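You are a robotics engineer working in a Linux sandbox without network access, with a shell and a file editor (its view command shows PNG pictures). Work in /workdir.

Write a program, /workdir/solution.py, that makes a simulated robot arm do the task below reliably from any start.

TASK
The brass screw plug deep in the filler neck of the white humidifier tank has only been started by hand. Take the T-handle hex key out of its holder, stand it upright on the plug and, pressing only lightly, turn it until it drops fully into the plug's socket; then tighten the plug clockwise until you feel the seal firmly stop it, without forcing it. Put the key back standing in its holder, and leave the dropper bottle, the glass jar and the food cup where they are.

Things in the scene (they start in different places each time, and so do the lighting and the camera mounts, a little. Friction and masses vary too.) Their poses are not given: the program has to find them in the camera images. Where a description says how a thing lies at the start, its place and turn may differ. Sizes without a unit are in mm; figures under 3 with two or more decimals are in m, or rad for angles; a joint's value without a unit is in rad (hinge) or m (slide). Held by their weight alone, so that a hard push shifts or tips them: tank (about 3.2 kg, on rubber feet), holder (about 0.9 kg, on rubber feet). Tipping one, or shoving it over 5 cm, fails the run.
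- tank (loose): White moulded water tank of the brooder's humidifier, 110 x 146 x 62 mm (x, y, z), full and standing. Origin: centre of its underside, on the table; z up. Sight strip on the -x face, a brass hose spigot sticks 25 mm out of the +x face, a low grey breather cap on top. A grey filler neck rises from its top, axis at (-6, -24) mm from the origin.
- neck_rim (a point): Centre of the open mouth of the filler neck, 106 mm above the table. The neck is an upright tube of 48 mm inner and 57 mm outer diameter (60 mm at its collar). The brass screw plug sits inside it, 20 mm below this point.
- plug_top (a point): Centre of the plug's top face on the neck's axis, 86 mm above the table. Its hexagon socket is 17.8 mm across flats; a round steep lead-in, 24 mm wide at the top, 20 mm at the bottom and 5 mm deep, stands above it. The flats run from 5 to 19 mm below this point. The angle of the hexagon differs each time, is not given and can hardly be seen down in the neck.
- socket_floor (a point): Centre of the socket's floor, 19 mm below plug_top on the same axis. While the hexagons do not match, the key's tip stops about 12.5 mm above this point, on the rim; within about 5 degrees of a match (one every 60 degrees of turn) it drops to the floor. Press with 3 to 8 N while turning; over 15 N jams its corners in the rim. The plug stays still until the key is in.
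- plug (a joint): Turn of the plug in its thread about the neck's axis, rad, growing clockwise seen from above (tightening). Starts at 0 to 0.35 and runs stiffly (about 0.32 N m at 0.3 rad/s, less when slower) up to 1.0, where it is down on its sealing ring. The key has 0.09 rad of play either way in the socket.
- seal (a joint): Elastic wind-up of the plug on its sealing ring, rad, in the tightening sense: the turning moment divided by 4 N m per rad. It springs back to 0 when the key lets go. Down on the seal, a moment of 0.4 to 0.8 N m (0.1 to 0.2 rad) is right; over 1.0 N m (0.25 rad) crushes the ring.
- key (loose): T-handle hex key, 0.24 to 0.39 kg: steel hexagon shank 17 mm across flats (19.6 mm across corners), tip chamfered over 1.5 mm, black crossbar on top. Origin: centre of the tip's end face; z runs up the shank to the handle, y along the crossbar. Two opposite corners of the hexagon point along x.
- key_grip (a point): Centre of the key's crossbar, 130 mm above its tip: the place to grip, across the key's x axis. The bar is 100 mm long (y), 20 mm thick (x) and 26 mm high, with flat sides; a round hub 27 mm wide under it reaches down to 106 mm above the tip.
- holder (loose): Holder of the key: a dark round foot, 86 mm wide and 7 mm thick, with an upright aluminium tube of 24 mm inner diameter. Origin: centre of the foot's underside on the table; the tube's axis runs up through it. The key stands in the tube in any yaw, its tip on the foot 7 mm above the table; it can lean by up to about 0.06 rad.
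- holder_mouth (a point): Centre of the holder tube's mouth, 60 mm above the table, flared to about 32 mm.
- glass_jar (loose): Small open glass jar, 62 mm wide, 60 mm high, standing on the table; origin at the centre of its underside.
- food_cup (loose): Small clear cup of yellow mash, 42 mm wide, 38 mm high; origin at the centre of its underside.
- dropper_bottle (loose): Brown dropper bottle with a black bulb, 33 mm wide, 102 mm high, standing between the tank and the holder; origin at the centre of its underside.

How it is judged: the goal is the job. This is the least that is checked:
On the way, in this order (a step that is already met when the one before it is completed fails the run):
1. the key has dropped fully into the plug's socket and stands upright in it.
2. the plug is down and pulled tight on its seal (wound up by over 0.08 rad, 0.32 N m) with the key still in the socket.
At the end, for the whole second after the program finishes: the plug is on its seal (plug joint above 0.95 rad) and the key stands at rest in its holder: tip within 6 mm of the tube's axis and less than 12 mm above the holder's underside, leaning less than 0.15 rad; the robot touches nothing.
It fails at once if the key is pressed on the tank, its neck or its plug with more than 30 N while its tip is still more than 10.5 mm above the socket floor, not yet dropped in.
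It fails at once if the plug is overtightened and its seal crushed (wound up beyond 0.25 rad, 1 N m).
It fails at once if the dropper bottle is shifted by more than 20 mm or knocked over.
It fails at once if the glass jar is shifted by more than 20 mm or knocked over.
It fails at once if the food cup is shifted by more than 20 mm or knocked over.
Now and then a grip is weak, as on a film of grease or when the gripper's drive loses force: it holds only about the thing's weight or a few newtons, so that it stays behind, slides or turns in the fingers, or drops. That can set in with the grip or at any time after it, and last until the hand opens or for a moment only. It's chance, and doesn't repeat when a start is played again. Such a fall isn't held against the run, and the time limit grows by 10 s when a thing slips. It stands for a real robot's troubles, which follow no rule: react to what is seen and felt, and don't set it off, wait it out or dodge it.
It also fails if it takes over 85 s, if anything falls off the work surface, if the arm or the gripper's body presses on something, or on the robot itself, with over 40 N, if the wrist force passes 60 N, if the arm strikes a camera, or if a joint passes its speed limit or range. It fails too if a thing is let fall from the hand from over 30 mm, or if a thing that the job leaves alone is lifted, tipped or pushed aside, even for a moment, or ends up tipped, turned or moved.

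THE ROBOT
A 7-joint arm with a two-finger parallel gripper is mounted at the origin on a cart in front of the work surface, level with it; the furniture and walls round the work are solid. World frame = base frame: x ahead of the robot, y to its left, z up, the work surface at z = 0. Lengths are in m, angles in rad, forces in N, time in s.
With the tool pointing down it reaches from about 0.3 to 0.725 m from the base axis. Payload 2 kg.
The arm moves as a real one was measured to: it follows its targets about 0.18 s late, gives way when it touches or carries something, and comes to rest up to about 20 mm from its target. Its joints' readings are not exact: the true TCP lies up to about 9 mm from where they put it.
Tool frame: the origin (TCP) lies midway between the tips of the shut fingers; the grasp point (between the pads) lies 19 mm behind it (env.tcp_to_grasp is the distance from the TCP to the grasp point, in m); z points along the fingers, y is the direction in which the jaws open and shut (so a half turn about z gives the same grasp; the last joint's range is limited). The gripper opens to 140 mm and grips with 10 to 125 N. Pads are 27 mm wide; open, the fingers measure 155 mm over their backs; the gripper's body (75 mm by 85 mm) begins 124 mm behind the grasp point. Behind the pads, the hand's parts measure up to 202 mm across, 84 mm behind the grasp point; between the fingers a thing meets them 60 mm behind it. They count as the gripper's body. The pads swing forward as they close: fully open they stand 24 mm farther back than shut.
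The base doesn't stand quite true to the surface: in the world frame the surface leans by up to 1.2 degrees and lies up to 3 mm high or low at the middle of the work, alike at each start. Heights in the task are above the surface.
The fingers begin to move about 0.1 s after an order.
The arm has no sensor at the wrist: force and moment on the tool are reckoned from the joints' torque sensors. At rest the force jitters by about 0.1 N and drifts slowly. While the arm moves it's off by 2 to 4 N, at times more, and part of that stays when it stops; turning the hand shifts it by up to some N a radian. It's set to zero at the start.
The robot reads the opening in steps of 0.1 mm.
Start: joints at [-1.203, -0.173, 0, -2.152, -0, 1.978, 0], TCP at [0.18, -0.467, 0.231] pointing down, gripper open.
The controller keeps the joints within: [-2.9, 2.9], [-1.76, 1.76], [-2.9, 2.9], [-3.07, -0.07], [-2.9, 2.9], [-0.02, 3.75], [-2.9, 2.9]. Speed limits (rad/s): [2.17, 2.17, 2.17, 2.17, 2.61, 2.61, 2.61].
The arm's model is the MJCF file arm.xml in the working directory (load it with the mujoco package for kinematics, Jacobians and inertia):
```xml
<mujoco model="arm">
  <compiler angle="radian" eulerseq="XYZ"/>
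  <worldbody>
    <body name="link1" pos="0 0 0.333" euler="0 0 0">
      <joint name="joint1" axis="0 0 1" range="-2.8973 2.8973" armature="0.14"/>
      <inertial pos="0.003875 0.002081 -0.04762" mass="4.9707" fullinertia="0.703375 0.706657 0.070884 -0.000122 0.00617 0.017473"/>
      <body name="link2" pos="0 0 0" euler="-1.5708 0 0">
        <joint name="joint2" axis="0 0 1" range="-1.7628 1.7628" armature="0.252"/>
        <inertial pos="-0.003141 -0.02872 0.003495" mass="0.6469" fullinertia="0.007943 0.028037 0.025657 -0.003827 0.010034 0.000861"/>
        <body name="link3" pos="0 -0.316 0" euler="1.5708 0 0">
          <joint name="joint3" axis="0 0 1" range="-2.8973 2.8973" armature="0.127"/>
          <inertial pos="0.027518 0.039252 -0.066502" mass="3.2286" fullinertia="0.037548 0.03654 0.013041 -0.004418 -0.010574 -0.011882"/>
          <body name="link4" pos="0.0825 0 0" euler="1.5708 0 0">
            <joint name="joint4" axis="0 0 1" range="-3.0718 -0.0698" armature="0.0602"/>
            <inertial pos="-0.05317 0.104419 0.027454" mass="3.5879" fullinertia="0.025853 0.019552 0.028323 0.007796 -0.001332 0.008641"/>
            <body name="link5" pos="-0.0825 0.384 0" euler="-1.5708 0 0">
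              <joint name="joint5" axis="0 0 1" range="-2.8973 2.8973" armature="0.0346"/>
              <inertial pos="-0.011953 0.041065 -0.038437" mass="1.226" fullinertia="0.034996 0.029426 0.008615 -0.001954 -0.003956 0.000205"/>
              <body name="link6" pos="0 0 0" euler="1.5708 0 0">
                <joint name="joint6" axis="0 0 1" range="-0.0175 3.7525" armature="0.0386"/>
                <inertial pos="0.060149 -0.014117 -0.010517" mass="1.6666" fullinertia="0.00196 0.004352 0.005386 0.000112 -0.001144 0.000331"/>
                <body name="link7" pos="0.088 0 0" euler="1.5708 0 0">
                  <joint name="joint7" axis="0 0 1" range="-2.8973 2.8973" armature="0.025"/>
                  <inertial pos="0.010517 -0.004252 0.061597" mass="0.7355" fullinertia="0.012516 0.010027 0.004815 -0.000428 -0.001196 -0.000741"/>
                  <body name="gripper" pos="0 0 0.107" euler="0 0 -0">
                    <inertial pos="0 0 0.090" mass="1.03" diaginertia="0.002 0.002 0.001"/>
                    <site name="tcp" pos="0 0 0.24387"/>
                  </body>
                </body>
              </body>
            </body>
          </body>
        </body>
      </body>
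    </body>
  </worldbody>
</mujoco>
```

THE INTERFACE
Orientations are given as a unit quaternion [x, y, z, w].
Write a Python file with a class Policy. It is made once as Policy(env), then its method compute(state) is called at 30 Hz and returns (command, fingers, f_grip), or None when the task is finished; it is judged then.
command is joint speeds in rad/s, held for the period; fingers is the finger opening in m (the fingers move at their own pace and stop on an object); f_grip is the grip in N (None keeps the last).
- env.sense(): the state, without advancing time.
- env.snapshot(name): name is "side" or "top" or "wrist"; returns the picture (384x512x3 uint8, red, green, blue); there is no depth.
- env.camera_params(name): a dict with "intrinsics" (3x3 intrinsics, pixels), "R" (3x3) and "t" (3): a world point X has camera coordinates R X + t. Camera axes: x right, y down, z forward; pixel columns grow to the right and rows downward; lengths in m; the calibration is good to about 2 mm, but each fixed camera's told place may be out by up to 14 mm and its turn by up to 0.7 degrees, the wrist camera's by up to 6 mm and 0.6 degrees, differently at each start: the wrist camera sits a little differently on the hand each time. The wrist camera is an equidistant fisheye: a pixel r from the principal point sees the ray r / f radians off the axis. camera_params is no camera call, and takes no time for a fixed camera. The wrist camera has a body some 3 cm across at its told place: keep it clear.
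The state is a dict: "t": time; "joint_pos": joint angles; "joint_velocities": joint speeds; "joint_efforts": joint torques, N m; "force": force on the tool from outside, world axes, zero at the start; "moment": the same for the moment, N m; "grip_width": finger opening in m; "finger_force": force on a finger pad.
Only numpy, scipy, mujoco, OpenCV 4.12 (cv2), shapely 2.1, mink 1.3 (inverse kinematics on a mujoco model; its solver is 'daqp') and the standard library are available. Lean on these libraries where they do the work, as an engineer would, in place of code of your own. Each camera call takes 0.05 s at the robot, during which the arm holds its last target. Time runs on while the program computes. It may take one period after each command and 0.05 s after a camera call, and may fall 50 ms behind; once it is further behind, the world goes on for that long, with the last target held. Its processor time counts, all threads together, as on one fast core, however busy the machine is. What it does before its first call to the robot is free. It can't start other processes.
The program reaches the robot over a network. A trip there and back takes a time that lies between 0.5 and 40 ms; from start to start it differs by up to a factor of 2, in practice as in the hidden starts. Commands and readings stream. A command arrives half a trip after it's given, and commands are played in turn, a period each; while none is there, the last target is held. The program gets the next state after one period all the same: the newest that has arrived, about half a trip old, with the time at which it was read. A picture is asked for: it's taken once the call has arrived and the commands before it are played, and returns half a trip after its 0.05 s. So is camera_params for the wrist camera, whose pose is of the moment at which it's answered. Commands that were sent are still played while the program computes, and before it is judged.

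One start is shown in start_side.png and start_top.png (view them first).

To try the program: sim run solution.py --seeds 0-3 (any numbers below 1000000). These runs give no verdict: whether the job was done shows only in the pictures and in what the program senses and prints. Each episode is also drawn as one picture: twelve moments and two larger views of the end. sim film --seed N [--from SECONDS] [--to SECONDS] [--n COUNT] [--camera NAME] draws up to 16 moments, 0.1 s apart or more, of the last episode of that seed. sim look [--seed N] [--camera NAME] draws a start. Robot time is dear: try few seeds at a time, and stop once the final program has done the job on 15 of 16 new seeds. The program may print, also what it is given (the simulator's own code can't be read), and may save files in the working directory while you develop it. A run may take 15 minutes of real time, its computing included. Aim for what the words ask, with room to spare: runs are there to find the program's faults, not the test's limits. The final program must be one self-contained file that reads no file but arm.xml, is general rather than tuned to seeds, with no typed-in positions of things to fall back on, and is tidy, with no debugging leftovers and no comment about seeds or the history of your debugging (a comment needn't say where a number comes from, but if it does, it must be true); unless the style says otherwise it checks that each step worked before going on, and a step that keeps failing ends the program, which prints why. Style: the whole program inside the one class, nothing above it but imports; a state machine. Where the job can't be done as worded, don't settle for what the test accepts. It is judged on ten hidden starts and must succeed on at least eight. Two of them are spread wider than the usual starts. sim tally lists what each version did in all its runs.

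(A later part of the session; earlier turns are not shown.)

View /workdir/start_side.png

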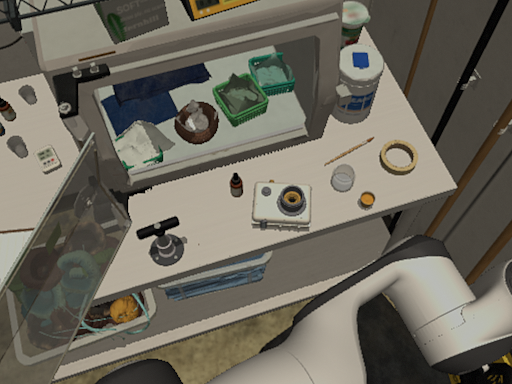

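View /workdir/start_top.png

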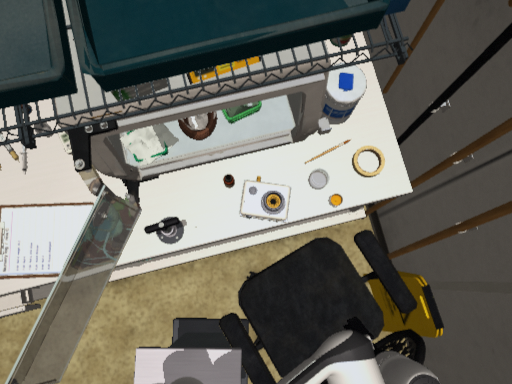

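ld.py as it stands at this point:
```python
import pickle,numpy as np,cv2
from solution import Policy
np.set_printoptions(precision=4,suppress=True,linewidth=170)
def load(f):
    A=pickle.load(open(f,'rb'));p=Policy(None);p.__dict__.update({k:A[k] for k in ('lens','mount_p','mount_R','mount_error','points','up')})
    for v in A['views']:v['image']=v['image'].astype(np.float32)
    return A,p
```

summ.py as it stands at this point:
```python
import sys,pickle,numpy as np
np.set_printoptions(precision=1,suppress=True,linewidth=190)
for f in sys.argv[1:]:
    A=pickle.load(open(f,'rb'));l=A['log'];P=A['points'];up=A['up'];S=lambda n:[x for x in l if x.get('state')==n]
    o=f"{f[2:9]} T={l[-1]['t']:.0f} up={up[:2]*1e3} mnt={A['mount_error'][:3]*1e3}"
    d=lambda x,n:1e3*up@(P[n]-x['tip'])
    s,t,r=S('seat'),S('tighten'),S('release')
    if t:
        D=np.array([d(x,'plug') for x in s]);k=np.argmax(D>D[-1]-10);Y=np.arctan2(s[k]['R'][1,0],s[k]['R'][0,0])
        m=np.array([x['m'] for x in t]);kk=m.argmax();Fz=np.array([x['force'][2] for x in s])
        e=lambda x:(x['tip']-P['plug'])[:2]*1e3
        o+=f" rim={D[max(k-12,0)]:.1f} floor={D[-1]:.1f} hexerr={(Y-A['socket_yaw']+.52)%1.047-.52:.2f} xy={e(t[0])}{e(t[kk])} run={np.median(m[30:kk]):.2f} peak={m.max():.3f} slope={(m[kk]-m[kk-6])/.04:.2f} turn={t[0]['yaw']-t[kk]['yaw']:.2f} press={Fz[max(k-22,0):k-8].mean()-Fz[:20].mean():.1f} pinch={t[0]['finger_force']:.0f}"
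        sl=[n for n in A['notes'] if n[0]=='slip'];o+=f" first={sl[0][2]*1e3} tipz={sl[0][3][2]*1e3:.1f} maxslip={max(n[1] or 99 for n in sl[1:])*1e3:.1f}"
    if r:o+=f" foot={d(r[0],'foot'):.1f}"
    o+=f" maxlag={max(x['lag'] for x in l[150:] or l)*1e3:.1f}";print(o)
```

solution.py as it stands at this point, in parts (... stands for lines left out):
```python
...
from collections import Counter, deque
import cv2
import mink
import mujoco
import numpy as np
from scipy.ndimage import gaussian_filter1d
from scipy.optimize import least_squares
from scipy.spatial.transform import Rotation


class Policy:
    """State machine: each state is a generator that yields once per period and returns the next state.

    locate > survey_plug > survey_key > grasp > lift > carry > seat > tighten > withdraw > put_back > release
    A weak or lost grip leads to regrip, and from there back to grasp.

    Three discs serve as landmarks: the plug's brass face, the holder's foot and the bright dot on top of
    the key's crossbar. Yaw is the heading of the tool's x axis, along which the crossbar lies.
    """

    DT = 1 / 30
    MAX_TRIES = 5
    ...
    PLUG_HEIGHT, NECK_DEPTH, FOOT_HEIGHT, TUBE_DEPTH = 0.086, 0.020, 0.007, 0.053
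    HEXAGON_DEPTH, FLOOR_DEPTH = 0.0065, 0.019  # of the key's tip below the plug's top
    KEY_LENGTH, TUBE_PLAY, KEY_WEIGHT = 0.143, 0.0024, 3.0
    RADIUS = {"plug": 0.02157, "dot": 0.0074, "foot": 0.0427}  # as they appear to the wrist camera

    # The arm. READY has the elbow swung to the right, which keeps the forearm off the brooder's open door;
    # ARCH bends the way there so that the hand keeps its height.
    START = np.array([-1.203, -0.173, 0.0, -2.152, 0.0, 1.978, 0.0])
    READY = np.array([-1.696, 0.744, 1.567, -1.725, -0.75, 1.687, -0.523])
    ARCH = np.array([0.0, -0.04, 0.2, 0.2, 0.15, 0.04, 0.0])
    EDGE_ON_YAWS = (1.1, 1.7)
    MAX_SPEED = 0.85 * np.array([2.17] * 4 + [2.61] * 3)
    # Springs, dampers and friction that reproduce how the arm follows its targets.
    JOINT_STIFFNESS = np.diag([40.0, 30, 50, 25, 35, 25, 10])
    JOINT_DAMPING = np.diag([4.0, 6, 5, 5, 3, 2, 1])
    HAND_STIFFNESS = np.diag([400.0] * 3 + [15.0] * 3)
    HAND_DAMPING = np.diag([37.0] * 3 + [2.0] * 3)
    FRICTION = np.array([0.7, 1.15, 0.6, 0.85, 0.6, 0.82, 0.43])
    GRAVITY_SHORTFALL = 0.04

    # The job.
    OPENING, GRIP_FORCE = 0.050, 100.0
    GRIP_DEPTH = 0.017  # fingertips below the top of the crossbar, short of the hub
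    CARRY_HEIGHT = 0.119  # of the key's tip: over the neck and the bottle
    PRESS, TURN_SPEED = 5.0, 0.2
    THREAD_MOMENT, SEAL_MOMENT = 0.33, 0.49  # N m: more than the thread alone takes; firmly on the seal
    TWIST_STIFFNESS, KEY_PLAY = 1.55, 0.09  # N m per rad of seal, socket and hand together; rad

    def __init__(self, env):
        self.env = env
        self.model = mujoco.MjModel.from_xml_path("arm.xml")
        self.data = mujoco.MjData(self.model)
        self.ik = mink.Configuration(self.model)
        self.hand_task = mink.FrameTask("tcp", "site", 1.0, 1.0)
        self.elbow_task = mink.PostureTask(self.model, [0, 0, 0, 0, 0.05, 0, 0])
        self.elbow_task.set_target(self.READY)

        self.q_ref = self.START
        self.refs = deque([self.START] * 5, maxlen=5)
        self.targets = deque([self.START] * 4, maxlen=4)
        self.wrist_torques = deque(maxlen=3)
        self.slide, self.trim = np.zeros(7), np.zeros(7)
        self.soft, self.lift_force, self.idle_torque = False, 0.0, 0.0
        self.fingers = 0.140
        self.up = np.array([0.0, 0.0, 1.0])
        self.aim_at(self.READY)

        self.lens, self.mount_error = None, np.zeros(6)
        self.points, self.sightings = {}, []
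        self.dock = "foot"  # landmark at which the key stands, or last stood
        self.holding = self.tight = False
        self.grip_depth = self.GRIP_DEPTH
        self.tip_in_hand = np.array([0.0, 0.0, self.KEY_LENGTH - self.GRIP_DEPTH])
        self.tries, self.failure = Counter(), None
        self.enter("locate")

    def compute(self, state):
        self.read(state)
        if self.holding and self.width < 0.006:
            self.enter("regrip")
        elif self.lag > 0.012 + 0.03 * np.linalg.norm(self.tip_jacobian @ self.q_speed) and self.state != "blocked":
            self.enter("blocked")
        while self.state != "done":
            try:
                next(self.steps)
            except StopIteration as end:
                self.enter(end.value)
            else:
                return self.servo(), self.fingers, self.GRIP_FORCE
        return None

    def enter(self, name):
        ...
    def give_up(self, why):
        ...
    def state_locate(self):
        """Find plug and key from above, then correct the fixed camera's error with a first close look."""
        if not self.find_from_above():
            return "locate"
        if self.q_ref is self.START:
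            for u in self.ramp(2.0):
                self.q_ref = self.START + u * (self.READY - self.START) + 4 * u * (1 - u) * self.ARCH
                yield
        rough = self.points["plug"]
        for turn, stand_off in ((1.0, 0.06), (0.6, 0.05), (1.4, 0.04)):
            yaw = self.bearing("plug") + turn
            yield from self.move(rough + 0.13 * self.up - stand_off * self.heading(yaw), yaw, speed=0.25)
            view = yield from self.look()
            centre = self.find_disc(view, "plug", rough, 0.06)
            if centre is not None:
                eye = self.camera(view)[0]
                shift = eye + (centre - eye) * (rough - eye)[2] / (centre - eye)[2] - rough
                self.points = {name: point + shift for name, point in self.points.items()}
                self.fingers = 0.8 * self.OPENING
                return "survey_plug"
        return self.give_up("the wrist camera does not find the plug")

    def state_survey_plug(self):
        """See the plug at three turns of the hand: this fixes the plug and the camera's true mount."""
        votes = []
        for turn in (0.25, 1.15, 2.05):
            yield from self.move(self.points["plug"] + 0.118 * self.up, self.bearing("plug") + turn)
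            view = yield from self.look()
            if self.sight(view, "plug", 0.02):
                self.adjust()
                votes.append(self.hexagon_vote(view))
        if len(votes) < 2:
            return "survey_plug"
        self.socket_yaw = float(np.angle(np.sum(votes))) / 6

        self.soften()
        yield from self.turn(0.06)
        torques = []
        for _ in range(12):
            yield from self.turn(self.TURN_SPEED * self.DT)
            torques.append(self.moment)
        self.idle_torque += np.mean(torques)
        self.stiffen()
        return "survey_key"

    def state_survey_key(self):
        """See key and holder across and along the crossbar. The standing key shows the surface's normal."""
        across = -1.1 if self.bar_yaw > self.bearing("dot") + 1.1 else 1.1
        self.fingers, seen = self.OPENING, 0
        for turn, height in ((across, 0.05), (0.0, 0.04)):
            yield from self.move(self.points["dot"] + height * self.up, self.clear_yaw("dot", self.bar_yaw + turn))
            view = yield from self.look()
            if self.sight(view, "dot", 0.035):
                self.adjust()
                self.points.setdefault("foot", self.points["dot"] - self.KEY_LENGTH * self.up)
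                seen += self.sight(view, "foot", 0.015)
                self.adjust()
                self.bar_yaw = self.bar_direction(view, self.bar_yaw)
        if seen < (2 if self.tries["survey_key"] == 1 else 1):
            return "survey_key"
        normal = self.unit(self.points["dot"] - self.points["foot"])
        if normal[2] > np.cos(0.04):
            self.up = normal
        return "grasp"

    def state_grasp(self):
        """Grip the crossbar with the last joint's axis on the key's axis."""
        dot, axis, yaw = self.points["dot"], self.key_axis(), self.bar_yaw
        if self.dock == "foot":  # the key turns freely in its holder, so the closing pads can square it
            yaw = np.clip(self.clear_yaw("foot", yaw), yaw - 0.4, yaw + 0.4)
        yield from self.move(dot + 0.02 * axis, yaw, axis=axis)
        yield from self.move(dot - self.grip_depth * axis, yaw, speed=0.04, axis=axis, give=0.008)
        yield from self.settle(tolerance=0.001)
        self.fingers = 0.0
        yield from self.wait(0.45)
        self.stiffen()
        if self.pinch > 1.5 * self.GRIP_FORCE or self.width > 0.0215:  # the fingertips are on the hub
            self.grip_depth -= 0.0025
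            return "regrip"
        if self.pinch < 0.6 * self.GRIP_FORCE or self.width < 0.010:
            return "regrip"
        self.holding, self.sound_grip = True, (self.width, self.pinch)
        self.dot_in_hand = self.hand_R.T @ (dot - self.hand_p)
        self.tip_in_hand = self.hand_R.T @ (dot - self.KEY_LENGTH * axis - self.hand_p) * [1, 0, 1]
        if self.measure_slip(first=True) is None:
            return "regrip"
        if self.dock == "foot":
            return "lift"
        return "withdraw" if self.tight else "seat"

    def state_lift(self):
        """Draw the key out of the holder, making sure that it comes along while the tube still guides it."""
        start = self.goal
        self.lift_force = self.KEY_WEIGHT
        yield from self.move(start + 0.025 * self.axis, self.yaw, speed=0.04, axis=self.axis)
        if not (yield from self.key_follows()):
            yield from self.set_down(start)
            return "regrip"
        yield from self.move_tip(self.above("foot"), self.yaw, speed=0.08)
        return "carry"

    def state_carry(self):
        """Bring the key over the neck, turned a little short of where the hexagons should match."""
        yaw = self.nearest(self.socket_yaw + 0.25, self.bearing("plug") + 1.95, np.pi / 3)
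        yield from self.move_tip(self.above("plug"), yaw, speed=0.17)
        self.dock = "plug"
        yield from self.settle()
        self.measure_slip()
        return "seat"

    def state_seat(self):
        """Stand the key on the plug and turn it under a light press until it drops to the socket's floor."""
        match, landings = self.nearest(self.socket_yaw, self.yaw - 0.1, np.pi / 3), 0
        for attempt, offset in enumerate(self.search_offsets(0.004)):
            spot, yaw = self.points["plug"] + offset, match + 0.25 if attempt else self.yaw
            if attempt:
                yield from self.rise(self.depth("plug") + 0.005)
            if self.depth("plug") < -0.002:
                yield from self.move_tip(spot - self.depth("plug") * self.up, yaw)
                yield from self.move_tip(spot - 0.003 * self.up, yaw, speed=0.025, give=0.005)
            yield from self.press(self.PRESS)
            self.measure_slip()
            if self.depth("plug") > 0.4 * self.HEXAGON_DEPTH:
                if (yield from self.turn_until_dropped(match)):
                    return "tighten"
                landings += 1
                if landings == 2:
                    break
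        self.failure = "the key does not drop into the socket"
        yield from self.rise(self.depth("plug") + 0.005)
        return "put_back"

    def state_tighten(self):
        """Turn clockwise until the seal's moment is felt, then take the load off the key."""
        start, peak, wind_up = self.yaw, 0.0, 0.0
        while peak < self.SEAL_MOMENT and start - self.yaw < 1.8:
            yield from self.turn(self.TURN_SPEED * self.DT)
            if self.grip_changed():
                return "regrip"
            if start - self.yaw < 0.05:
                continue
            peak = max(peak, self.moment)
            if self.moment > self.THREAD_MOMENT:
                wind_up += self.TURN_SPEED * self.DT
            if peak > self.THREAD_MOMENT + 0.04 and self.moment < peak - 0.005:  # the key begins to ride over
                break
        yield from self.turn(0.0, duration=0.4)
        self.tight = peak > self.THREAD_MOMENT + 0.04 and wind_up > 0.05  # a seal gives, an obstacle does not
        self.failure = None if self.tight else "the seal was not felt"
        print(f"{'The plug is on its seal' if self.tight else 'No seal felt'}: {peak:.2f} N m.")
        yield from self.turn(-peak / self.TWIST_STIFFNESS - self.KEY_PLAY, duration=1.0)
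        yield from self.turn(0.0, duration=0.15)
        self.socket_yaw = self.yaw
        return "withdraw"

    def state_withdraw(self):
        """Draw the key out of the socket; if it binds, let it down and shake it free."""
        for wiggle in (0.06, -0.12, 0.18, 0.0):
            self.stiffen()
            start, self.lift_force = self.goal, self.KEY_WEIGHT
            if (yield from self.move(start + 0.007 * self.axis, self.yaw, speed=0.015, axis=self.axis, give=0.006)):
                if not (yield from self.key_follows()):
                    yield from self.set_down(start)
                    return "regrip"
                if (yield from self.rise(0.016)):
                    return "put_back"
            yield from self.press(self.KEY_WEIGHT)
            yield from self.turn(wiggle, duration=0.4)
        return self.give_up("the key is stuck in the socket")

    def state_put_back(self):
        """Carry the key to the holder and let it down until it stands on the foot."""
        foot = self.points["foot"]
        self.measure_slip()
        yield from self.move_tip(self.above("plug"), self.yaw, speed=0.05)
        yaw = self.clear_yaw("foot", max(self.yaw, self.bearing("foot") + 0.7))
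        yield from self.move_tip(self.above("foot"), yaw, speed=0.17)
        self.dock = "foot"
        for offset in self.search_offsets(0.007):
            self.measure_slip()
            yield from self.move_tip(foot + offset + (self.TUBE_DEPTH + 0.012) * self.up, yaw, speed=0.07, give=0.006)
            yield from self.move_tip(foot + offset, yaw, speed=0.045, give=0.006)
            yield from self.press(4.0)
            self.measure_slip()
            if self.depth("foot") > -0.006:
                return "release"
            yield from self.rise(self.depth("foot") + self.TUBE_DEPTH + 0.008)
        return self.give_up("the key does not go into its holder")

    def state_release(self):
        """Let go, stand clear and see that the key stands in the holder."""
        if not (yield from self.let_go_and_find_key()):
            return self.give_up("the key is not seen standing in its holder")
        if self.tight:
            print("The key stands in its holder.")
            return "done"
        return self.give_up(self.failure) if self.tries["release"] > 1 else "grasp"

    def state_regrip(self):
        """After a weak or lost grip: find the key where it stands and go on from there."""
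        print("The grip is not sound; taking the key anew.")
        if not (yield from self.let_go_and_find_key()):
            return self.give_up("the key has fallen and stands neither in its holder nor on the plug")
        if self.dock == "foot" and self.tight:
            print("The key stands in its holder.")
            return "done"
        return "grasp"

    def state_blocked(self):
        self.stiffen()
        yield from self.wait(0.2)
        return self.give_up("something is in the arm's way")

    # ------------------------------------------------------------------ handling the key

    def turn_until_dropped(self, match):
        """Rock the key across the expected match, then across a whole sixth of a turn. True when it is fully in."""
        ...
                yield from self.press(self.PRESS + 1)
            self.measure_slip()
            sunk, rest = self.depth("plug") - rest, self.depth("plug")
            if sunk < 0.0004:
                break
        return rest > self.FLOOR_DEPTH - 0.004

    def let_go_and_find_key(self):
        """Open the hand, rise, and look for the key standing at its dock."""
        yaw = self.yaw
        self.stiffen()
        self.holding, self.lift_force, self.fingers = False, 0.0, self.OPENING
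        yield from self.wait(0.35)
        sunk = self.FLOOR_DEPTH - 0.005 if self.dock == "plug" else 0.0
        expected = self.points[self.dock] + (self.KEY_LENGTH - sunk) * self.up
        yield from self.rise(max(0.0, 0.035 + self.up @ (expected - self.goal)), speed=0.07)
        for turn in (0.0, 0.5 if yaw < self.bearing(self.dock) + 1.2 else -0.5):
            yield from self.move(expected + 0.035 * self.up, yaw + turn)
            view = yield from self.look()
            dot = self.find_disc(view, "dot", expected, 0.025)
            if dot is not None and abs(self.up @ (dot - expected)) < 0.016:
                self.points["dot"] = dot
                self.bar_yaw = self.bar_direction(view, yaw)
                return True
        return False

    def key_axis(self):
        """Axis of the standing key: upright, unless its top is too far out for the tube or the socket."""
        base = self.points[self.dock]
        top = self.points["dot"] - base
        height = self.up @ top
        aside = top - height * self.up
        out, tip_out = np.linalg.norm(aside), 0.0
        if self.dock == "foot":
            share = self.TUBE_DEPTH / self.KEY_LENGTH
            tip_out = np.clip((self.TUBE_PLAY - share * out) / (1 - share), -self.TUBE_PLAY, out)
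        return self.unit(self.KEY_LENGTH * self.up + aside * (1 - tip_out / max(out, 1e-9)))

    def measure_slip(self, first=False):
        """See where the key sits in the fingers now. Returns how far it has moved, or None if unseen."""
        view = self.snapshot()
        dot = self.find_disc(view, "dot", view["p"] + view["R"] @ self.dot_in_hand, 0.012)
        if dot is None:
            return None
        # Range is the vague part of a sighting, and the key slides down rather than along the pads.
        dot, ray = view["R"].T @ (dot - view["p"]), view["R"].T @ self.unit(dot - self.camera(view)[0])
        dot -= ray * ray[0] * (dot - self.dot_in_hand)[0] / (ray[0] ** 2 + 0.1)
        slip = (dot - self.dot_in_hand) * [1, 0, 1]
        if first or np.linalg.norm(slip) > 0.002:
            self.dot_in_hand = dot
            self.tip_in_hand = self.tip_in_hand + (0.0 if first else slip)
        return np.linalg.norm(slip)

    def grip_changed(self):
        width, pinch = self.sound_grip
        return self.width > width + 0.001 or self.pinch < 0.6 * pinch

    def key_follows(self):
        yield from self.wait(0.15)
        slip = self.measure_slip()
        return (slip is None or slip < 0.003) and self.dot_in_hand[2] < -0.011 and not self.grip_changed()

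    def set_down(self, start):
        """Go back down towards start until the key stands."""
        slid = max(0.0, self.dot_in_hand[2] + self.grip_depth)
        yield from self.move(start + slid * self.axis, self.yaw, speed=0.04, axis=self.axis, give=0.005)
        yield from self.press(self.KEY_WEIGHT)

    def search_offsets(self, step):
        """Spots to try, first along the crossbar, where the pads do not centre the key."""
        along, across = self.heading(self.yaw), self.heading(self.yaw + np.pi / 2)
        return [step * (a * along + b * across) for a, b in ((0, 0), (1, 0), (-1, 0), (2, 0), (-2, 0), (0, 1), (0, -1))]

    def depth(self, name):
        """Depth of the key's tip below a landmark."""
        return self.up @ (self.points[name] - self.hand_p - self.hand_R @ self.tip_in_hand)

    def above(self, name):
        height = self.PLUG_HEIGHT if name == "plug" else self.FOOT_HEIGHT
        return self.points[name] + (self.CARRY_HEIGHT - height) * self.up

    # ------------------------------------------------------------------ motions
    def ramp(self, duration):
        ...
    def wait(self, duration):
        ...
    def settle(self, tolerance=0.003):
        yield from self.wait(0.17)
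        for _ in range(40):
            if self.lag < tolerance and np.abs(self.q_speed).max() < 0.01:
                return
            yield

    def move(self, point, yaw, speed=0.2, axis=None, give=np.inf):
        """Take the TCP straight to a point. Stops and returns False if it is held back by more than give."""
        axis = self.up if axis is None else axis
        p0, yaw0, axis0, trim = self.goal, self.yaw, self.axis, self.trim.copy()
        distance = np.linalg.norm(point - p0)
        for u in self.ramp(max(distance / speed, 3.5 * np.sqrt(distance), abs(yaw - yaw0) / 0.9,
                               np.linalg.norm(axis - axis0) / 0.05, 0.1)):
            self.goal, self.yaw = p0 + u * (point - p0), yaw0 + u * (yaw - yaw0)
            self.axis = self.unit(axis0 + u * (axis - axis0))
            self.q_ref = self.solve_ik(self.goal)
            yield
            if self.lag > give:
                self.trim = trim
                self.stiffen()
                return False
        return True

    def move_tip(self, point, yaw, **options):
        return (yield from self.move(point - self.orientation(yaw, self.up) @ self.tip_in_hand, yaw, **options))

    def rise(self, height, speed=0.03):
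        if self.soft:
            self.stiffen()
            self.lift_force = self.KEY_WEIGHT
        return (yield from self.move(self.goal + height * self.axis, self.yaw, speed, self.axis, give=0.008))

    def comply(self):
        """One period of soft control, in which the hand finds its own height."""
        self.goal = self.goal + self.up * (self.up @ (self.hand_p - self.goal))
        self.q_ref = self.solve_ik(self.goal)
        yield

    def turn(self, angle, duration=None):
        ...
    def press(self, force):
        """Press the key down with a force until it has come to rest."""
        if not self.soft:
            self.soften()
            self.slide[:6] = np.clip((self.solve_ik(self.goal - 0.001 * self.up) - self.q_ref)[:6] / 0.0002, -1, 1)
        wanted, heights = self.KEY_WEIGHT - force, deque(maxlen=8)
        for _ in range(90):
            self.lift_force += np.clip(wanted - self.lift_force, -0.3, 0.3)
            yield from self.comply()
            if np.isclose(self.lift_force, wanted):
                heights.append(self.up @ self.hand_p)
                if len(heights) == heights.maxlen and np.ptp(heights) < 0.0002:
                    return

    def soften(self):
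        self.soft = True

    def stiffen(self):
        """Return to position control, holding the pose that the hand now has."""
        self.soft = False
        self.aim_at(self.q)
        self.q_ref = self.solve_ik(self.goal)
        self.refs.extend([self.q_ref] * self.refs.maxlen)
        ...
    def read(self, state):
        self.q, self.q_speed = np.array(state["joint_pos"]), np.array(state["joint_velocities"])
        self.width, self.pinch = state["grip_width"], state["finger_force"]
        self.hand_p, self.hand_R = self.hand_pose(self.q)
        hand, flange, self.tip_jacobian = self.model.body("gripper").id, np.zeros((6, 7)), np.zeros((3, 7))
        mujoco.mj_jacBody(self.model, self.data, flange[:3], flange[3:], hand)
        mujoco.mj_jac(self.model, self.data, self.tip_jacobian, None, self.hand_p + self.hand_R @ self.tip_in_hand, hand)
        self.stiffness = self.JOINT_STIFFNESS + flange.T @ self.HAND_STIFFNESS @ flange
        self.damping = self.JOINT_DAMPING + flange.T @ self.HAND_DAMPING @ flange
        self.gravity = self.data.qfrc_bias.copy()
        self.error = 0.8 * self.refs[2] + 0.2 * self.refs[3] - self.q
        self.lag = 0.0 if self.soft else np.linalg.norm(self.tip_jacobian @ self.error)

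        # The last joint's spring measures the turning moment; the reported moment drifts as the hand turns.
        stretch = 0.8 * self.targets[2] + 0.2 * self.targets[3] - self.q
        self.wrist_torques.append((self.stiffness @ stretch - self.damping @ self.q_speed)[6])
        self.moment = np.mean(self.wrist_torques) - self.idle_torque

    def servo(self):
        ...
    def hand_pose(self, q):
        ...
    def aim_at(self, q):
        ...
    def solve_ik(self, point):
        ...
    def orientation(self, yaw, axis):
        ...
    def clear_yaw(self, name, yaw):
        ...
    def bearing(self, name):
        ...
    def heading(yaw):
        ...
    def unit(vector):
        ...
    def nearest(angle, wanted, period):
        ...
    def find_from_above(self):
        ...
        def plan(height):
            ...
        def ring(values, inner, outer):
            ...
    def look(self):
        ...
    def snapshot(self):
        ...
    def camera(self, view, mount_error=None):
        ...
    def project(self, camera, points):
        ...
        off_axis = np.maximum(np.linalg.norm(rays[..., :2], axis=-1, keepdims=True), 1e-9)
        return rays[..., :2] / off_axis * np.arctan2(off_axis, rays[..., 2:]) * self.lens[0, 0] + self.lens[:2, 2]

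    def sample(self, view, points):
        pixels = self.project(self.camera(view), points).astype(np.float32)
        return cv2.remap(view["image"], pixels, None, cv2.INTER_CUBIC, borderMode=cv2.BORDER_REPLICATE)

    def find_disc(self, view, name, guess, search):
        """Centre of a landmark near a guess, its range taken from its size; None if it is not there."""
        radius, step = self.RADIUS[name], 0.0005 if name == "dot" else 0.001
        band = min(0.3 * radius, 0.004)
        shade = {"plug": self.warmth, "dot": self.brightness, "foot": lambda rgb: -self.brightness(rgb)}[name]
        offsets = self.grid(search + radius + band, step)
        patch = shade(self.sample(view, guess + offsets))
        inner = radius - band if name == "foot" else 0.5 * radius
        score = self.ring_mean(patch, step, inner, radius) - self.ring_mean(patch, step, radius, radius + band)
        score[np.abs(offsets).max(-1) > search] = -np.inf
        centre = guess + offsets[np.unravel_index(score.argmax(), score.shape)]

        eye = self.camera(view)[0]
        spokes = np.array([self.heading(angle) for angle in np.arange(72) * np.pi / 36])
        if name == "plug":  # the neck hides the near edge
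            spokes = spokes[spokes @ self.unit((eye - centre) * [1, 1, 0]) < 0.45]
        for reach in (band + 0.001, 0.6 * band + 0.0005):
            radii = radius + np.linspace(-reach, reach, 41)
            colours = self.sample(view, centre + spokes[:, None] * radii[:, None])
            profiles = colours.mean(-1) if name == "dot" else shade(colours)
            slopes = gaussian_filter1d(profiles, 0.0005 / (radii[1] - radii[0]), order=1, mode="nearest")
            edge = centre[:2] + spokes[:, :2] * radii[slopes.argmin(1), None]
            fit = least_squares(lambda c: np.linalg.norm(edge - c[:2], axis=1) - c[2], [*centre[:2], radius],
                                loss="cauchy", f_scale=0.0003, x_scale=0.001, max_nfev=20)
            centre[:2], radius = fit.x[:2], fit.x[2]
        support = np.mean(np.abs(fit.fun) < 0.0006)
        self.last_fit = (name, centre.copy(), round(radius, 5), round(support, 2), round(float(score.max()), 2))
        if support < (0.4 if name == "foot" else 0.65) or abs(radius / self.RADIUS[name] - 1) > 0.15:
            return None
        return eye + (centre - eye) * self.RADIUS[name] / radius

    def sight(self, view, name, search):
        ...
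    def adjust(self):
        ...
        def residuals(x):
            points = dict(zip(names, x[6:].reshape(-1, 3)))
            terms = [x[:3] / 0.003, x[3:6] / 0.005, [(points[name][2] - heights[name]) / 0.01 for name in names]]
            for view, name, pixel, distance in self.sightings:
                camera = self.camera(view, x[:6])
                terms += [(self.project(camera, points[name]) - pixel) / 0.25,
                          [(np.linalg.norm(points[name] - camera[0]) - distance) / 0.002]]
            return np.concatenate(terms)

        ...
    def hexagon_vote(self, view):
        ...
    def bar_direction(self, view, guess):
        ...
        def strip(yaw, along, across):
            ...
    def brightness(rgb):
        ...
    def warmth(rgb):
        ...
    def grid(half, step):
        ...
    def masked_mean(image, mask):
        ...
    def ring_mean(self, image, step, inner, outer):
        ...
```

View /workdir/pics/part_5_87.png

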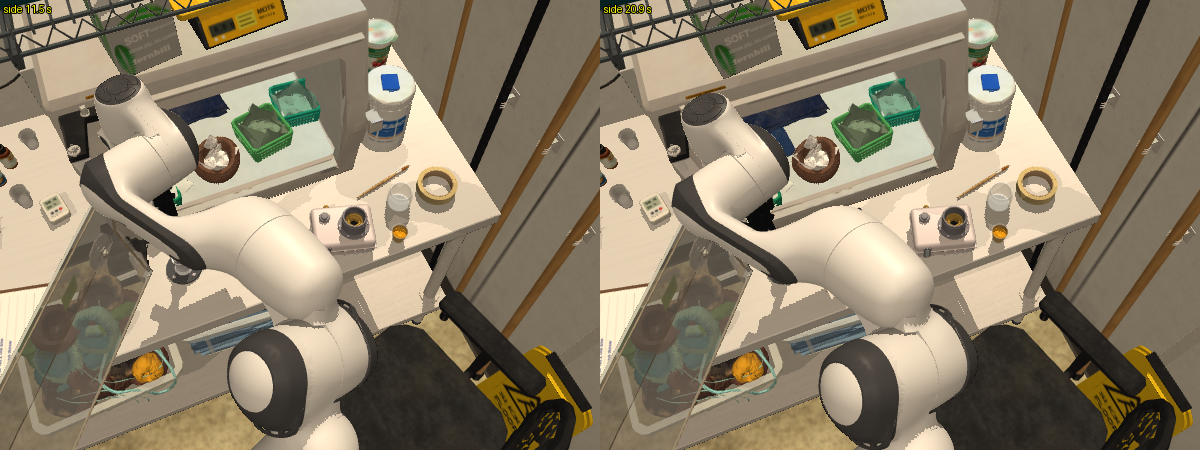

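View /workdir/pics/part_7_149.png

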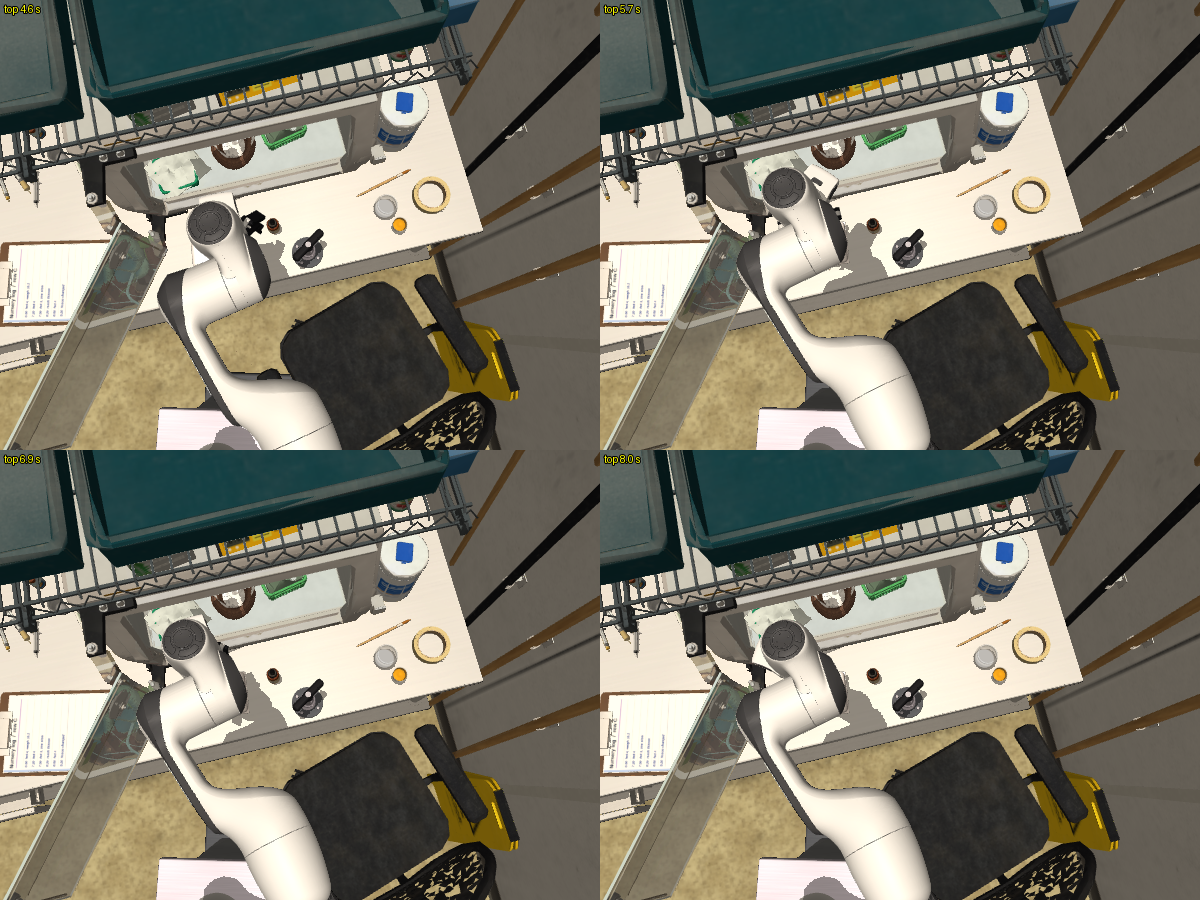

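```bash
cd /workdir; cat > t6.py <<'E'
from ld import *
import glob
from scipy.ndimage import gaussian_filter1d
for f in sorted(glob.glob('d/r*.pkl')):
    try:A,p=load(f)
    except KeyError: continue
    if '204817' in f: continue
    v=A['views'][0];me=p.mount_error;p.mount_error=np.zeros(6);ys=np.arange(.058,.084,.0002);E=[]
    for side in (-1,1):
        x,y=np.meshgrid(np.linspace(-.006,.006,7),side*ys,indexing='ij')
        c=p.sample(v,np.stack([x,y,0*x-.024],-1)@v['R'].T+v['p']).mean(-1)
        g=gaussian_filter1d(np.sqrt(c.clip(0)),2,order=1,mode='nearest');fin=c[:,-8:].mean()
        # outermost strong edge
        k=[np.nonzero(r<0.6*r.min())[0][-1] for r in g];k=[i-6+np.argmin(r[i-6:i+1]) if i>6 else i for i,r in zip(k,g)];E.append(ys[k])
    gap=np.median(E[0])+np.median(E[1]);dz=.2*(1-.142/gap)
    l=A['log'];k=[i for i,x in enumerate(l) if x['finger_force']>0]
    if not k: print(f,gap);continue
    x=l[min(k[0]+5,len(l)-1)];vs=[w for w in A['views'] if w['state']=='survey_key'][-1];p.mount_error=me
    dot=p.find_disc(vs,'dot',vs['p']+[0,0,-.04],.01);x0=l[k[0]-2]
    d=-(x0['R'].T@(dot-x0['p']))[2]
    print(f[2:9],'gap %.1f'%(gap*1e3),np.ptp(E,axis=1)*1e3,'dz %.1f BAz %.1f depth %.1f corrected %.1f'%(dz*1e3,me[2]*1e3,d*1e3,(d-dz+me[2])*1e3),'width %.1f pinch %.0f'%(x['grip_width']*1e3,x['finger_force']))
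E
python t6.py
```

```text
r209011 gap 143.0 [0.2 0.2] dz 1.4 BAz -0.2 depth 20.8 corrected 19.2 width 15.0 pinch 100
r210514 gap 141.4 [0.  0.2] dz -0.8 BAz -0.7 depth 18.7 corrected 18.8 width 15.4 pinch 208
r211489 gap 142.2 [0.4 0. ] dz 0.3 BAz 0.2 depth 21.6 corrected 21.5 width 15.3 pinch 138
r215861 gap 141.4 [0.2 0.4] dz -0.8 BAz -0.7 depth 18.0 corrected 18.2 width 15.3 pinch 105
r217464 gap 141.2 [0.2 0.2] dz -1.1 BAz -0.7 depth 18.0 corrected 18.5 width 15.1 pinch 100
r217512 gap 137.6 [0.2 0.2] dz -6.4 BAz -1.7 depth 18.9 corrected 23.7 width 18.2 pinch 98
r217618 gap 140.4 [0.2 0.2] dz -2.3 BAz -0.4 depth 16.0 corrected 17.9 width 15.3 pinch 170
r217869 gap 143.4 [0.6 0.2] dz 2.0 BAz 0.1 depth 19.9 corrected 18.0 width 15.1 pinch 100
d/r219386_2623.pkl 0.14479999999999982
r237865 gap 138.6 [0.4 0.4] dz -4.9 BAz -1.5 depth 18.1 corrected 21.5 width 15.3 pinch 174
r238555 gap 138.4 [0.2 0.4] dz -5.2 BAz -1.3 depth 16.6 corrected 20.5 width 15.4 pinch 162
r238599 gap 144.4 [0.6 0.2] dz 3.3 BAz 0.6 depth 18.5 corrected 15.8 width 14.5 pinch 101
r238695 gap 139.8 [0.2 0.4] dz -3.1 BAz -0.6 depth 16.7 corrected 19.3 width 15.3 pinch 163
```

```bash
cd /workdir; python - <<'E'
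s=open('solution.py').read()
def rep(a,b):
    global s
    assert s.count(a)==1,(s.count(a),a); s=s.replace(a,b)
def between(a,b,new):
    global s
    i=s.index(a);j=s.index(b,i);s=s[:i]+new+s[j:]
rep('''    locate > survey_plug > survey_key > grasp > lift > carry > seat > tighten > withdraw > put_back > release
''','''    locate > survey_plug > survey_key > grasp > lift > carry > seat > tighten > withdraw > carry_back > insert > release
''')
rep("GRIP_DEPTH = 0.017 ","GRIP_DEPTH = 0.0165 ")
rep('''        if self.holding and self.width < 0.006:
''','''        lost, slack = self.width < 0.006, self.pinch < 0.3 * self.GRIP_FORCE
        if self.holding and (lost or slack and self.soft):  # while the hand is soft, the key stands on something
''')
rep('''            if centre is not None:
                eye = self.camera(view)[0]
''','''            if centre is not None:
                self.mount_error[2] = self.mount_shift = self.camera_shift_along_fingers(view)
                eye = self.camera(view)[0]
''')
rep("        self.lens, self.mount_error = None, np.zeros(6)\n","        self.lens, self.mount_error, self.mount_shift = None, np.zeros(6), 0.0\n")
rep('''            terms = [x[:3] / 0.003, x[3:6] / 0.005, [(points[name][2] - heights[name]) / 0.01 for name in names]]
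''','''            terms = [x[:2] / 0.003, [(x[2] - self.mount_shift) / 0.0005], x[3:6] / 0.005,
                     [(points[name][2] - heights[name]) / 0.01 for name in names]]
''')
rep('''    def find_disc(self''','''    def camera_shift_along_fingers(self, view):
        """How much nearer to the wide-open fingertips the camera sits than told, from their gap in the picture."""
        gap, outwards = 0.0, np.arange(0.062, 0.080, 0.0002)
        for side in (-1, 1):
            x, y = np.meshgrid(np.linspace(-0.006, 0.006, 7), side * outwards, indexing="ij")
            points = np.stack([x, y, np.full_like(x, self.OPEN_TIPS_Z)], -1) @ view["R"].T + view["p"]
            slopes = gaussian_filter1d(np.sqrt(self.sample(view, points).mean(-1).clip(0)), 2, order=1, mode="nearest")
            edges = outwards[slopes.argmin(1)]
            if np.ptp(np.sort(edges)[1:-1]) > 0.001:
                return 0.0
            gap += np.median(edges)
        shift = (self.OPEN_TIPS_Z - self.mount_p[2]) * (1 - self.OPEN_TIPS_GAP / gap)
        return shift if abs(shift) < 0.009 else 0.0

    def find_disc(self''')
rep('''    MAX_SPEED =''','''    LEAN = np.array([-0.033, -0.023, 0.0])  # away from the brooder and its door hinge, which the wrist must pass
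    OPEN_TIPS_Z, OPEN_TIPS_GAP = -0.024, 0.142  # the wide-open fingertips, as they appear to the wrist camera
    MAX_SPEED =''')
rep('''            yield from self.move(self.points["dot"] + height * self.up, self.clear_yaw("dot", self.bar_yaw + turn))
''','''            yaw = self.clear_yaw("dot", self.bar_yaw + turn)
            yield from self.move(self.points["dot"] + height * self.leaning(), yaw, axis=self.leaning())
''')
rep('''        dot, axis, yaw = self.points["dot"], self.key_axis(), self.bar_yaw
''','''        (tip, axis), yaw = self.key_line(), self.bar_yaw
        dot = tip + self.KEY_LENGTH * axis
''')
rep('''        yield from self.move(dot + 0.02 * axis, yaw, axis=axis)
        yield from self.move(dot - self.grip_depth * axis, yaw, speed=0.04, axis=axis, give=0.008)
''','''        yield from self.move(dot + 0.012 * axis, yaw, axis=self.leaning())
        yield from self.move(dot - self.grip_depth * axis, yaw, speed=0.03, axis=axis, give=0.008)
''')
rep("self.hand_R.T @ (dot - self.KEY_LENGTH * axis - self.hand_p) * [1, 0, 1]","self.hand_R.T @ (tip - self.hand_p) * [1, 0, 1]")
rep("self.grip_depth -= 0.0025","self.grip_depth -= 0.002")
between("    def state_lift(","    def state_carry(",'''    def state_lift(self):
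        """Draw the key out of the holder, and leave only if it has not moved in the fingers."""
        self.lift_force = self.KEY_WEIGHT
        for point in (self.tip() + 0.025 * self.up, self.above("foot")):
            yield from self.move_tip(point, self.yaw, speed=0.08, axis=self.leaning(), watch=True)
            if not (yield from self.key_follows()):
                print("The key slips as it is lifted; letting it down again.")
                return "insert"
        return "carry"

''')
rep('''                    return "tighten"
''','''                    return "regrip" if self.tight else "tighten"
''')
rep('''        yield from self.rise(self.depth("plug") + 0.005)
        return "put_back"
''','''        yield from self.rise(self.depth("plug") + self.NECK_DEPTH + 0.012)
        return "carry_back"
''')
between("    def state_withdraw(","    def state_blocked(",'''    def state_withdraw(self):
        """Draw the key out of the socket, shaking it free if it binds; leave only if it stays put in the fingers."""
        for wiggle in (0.06, -0.12, 0.18, -0.24):
            if (yield from self.rise(0.020, speed=0.02, watch=True)) or self.grip_changed():
                break
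            yield from self.press(self.KEY_WEIGHT)
            yield from self.turn(wiggle, duration=0.4)
        else:
            return self.give_up("the key is stuck in the socket")
        if (yield from self.key_follows()):
            yield from self.move_tip(self.above("plug"), self.yaw, speed=0.05, watch=True)
            if (yield from self.key_follows()):
                return "carry_back"
        if not self.tight:
            yield from self.press(self.KEY_WEIGHT)
            return "regrip"
        print("The key slips as it is drawn out; letting it down again.")
        return "seat"

    def state_carry_back(self):
        yaw = self.clear_yaw("foot", max(self.yaw, self.bearing("foot") + 0.7))
        yield from self.move_tip(self.above("foot"), yaw, speed=0.17, axis=self.leaning())
        self.measure_slip()
        return "insert"

    def state_insert(self):
        """Let the key down into the holder until it stands on the foot."""
        yaw = self.yaw
        for offset in self.search_offsets(0.007):
            spot = self.points["foot"] + offset
            for height, axis in ((self.TUBE_DEPTH + 0.010, self.leaning()), (0.025, self.leaning()), (0.0, self.up)):
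                if self.depth("foot") < -height:
                    if not (yield from self.move_tip(spot + height * self.up, yaw, speed=0.06, axis=axis, give=0.007)):
                        break
            yield from self.press(4.0)
            self.measure_slip()
            if self.depth("foot") > -0.007:
                return "release"
            yield from self.rise(self.depth("foot") + self.TUBE_DEPTH + 0.012)
        return self.give_up("the key does not go into its holder")

    def state_release(self):
        """Let go, stand clear and see that the key stands; take it again if the job is not done yet."""
        if not (yield from self.let_go_and_find_key()):
            return self.give_up("the key has fallen and stands neither in its holder nor on the plug")
        if self.dock == "foot" and self.tight:
            print("Done: the key stands in its holder.")
            return "done"
        if self.dock == "foot" and len(self.setbacks) > 1:
            return self.give_up(self.setbacks[-1])
        return "grasp"

    def state_regrip(self):
        print("The grip is not sound; taking the key anew.")
        return (yield from self.state_release())

''')
rep('''        self.failure = "the key does not drop into the socket"
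''','''        self.setbacks.append("the key does not drop into the socket")
''')
rep('''        self.failure = None if self.tight else "the seal was not felt"
''','''        if not self.tight:
            self.setbacks.append("the seal is not felt")
''')
rep("self.tries, self.failure = Counter(), None","self.tries, self.setbacks = Counter(), []")
rep('''        self.dock = "plug"
''','')
rep('''        self.dock = "foot"  # landmark at which the key stands, or last stood''','''        self.dock = "foot"  # landmark at which the key stands while the hand is open''')
between("    def let_go_and_find_key(","    def measure_slip(",'''    def let_go_and_find_key(self):
        """Open the hand, rise, and look for the key standing in the holder or on the plug, whichever is nearer."""
        self.stiffen()
        self.holding, self.lift_force, self.fingers = False, 0.0, self.OPENING
        yield from self.wait(0.35)
        self.dock = min(("foot", "plug"), key=lambda name: np.linalg.norm((self.points[name] - self.hand_p)[:2]))
        sunk = (self.FLOOR_DEPTH + self.HEXAGON_DEPTH) / 2 if self.dock == "plug" else 0.0
        expected, yaw = self.points[self.dock] + (self.KEY_LENGTH - sunk) * self.up, self.yaw
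        for turn in (0.0, 0.4 if yaw < self.bearing(self.dock) + 1.2 else -0.4):
            yield from self.move(expected + 0.035 * self.leaning(), yaw + turn, speed=0.07, axis=self.leaning())
            view = yield from self.look()
            dot = self.find_disc(view, "dot", expected, 0.025)
            if dot is not None and abs(self.up @ (dot - expected)) < 0.016:
                self.points["dot"] = dot
                self.bar_yaw = self.bar_direction(view, yaw)
                return True
        return False

    def key_line(self):
        """Tip and axis of the standing key once the pads have righted it; a lean along the crossbar remains."""
        top = self.points["dot"] - self.points[self.dock]
        aside = top - (self.up @ top) * self.up
        out, tip_out = np.linalg.norm(aside), 0.0
        if self.dock == "foot":  # upright, unless the top is too far out for that: then it rests against the tube
            share = self.TUBE_DEPTH / self.KEY_LENGTH
            tip_out = np.clip((self.TUBE_PLAY - share * out) / (1 - share), -self.TUBE_PLAY, out)
        lean, along = aside * (1 - tip_out / max(out, 1e-9)), self.heading(self.bar_yaw)
        tip = self.points["dot"] - lean - self.KEY_LENGTH * self.up
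        return tip, self.unit(self.KEY_LENGTH * self.up + (lean @ along) * along)

''')
between("    def grip_changed(","    def search_offsets(",'''    def grip_changed(self):
        width, pinch = self.sound_grip
        return abs(self.width - width) > 0.0008 or self.pinch < 0.6 * pinch

    def key_follows(self):
        yield from self.wait(0.1)
        slip = self.measure_slip()
        return (slip is None or slip < 0.003) and not self.grip_changed()

''')
rep('''    def depth(self, name):
        """Depth of the key's tip below a landmark."""
        return self.up @ (self.points[name] - self.hand_p - self.hand_R @ self.tip_in_hand)
''','''    def tip(self):
        return self.hand_p + self.hand_R @ self.tip_in_hand

    def depth(self, name):
        """Depth of the key's tip below a landmark."""
        return self.up @ (self.points[name] - self.tip())

    def leaning(self):
        return self.unit(self.up + self.LEAN)
''')
rep("None, self.hand_p + self.hand_R @ self.tip_in_hand, hand)","None, self.tip(), hand)")
rep('''axis=None, give=np.inf):
        """Take the TCP straight to a point. Stops and returns False if it is held back by more than give."""''','''axis=None, give=np.inf, watch=False):
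        """Take the TCP straight to a point. False if held back by more than give, or if a watched grip changes."""''')
rep("            if self.lag > give:","            if self.lag > give or watch and self.grip_changed():")
between("    def move_tip(","    def comply(",'''    def move_tip(self, point, yaw, axis=None, **options):
        axis = self.up if axis is None else axis
        return (yield from self.move(point - self.orientation(yaw, axis) @ self.tip_in_hand, yaw, axis=axis, **options))

    def rise(self, height, speed=0.03, watch=False):
        """Draw the key back along its own axis."""
        if self.soft:
            self.stiffen()
        self.lift_force = self.KEY_WEIGHT
        return (yield from self.move(self.goal + height * self.axis, self.yaw, speed, self.axis, 0.008, watch))

''')
rep('''    def soften(self):
        self.soft = True

''','')
s=s.replace("self.soften()","self.soft = True")
open('solution.py','w').write(s)
m=open('mkdev.py').read().replace("s.up)","s.up,s.mount_shift)");open('mkdev.py','w').write(m)
E
python - <<'E'
from ld import *
import glob
for f in sorted(glob.glob('d/r*.pkl'))[1:]:
    try:A,p=load(f)
    except KeyError: continue
    p.mount_error=np.zeros(6);print(round(p.camera_shift_along_fingers(A['views'][0])*1e3,1),end=' ')
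E
python mkdev.py && sim run dev.py --seeds 87,53,166;  python summ.py $(ls -t d/r*.pkl | head -3)
```

```text
1.4 -0.8 0.3 -0.8 -1.1 -6.4 -2.3 2.0 3.9 -4.9 -5.2 3.3 -3.1 seed 87: ran (42.39 s, 0.51 s of it while the program computed)
  peaks (forces smoothed over 0.04 s; joint_speed as a share of its limit): {'wrist_N': 5.53, 'joint_speed': 0.73}
  printed:
    The plug is on its seal: 0.50 N m.
    Done: the key stands in its holder.
    /workdir/d/r242317_5366.pkl [(0, 'locate'), (3.8, 'survey_plug'), (8.2, 'survey_key'), (11.7, 'grasp'), (14.3, 'lift'), (16.5, 'carry'), (19.1, 'seat'), (22.9, 'tighten'), (32.1, 'withdraw'), (34.0, 'carry_back'), (36.5, 'insert'), (39.6, 'release'), (40.9, 'done')]
    {'plug': array([ 0.628 , -0.3281,  0.0878]), 'dot': array([0.5988, 0.0894, 0.1484]), 'foot': array([0.5977, 0.0867, 0.004 ])} [-0.0026 -0.0019 -0.0049 -0.0011 -0.0027 -0.0012] [0.0012 0.0181 0.9998] -0.004907229399115775
seed 53: ran (40.55 s, 0.57 s of it while the program computed)
  peaks (forces smoothed over 0.04 s; joint_speed as a share of its limit): {'wrist_N': 19.05, 'joint_speed': 0.73}
  printed:
    The plug is on its seal: 0.49 N m.
    Done: the key stands in its holder.
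    /workdir/d/r242285_5364.pkl [(0, 'locate'), (3.5, 'survey_plug'), (7.8, 'survey_key'), (11.0, 'grasp'), (14.7, 'lift'), (16.9, 'carry'), (19.0, 'seat'), (22.8, 'tighten'), (30.8, 'withdraw'), (32.7, 'carry_back'), (34.6, 'insert'), (37.8, 'release'), (39.1, 'done')]
    {'plug': array([ 0.6124, -0.2304,  0.0855]), 'dot': array([0.6144, 0.0667, 0.1484]), 'foot': array([0.6139, 0.063 , 0.0051])} [ 0.0009 -0.0001 -0.0046  0.0034  0.0068 -0.0018] [-0.0013  0.0205  0.9998] -0.004611806094208521
seed 166: ran (39.09 s, 0.51 s of it while the program computed)
  peaks (forces smoothed over 0.04 s; joint_speed as a share of its limit): {'wrist_N': 7.54, 'joint_speed': 0.73}
  printed:
    The plug is on its seal: 0.47 N m.
    Done: the key stands in its holder.
    /workdir/d/r242311_5368.pkl [(0, 'locate'), (3.5, 'survey_plug'), (7.9, 'survey_key'), (11.1, 'grasp'), (13.3, 'lift'), (15.5, 'carry'), (17.3, 'seat'), (21.2, 'tighten'), (29.6, 'withdraw'), (31.5, 'carry_back'), (33.1, 'insert'), (36.3, 'release'), (37.6, 'done')]
    {'plug': array([ 0.6431, -0.3127,  0.0881]), 'dot': array([ 0.659 , -0.0935,  0.1461]), 'foot': array([ 0.6571, -0.0979,  0.0076])} [ 0.0013  0.0033 -0.0043  0.0005  0.0037 -0.    ] [0.001  0.0258 0.9997] -0.004317632783003242
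seed 53 drawn, picture: /workdir/pics/film_21_53.png
seed 87 drawn, picture: /workdir/pics/film_21_87.png
seed 166 drawn, picture: /workdir/pics/film_21_166.png
3 run
r242317 T=41 up=[ 1.2 18.1] mnt=[-2.6 -1.9 -4.9] rim=5.8 floor=17.8 hexerr=0.08 xy=[ 1.  -0.3][ 0.4 -0.9] run=0.28 peak=0.515 slope=0.93 turn=1.51 press=5.3 pinch=101 first=[ -0.5   0.3 -16.4] tipz=127.4 maxslip=1.1 foot=-0.4 maxlag=3.0
r242311 T=38 up=[ 1.  25.8] mnt=[ 1.3  3.3 -4.3] rim=5.8 floor=17.9 hexerr=-0.07 xy=[ 0.1 -1.5][-0.5 -0.9] run=0.28 peak=0.473 slope=0.38 turn=1.35 press=5.9 pinch=101 first=[  0.1   0.1 -17.5] tipz=127.2 maxslip=0.6 foot=0.5 maxlag=3.3
r242285 T=39 up=[-1.3 20.5] mnt=[ 0.9 -0.1 -4.6] rim=3.9 floor=16.0 hexerr=-0.14 xy=[ 0.4 -1. ][ 1.4 -1.2] run=0.30 peak=0.505 slope=1.12 turn=1.29 press=6.3 pinch=100 first=[  3.2  -0.1 -16.7] tipz=127.4 maxslip=0.5 foot=-0.7 maxlag=10.9
```

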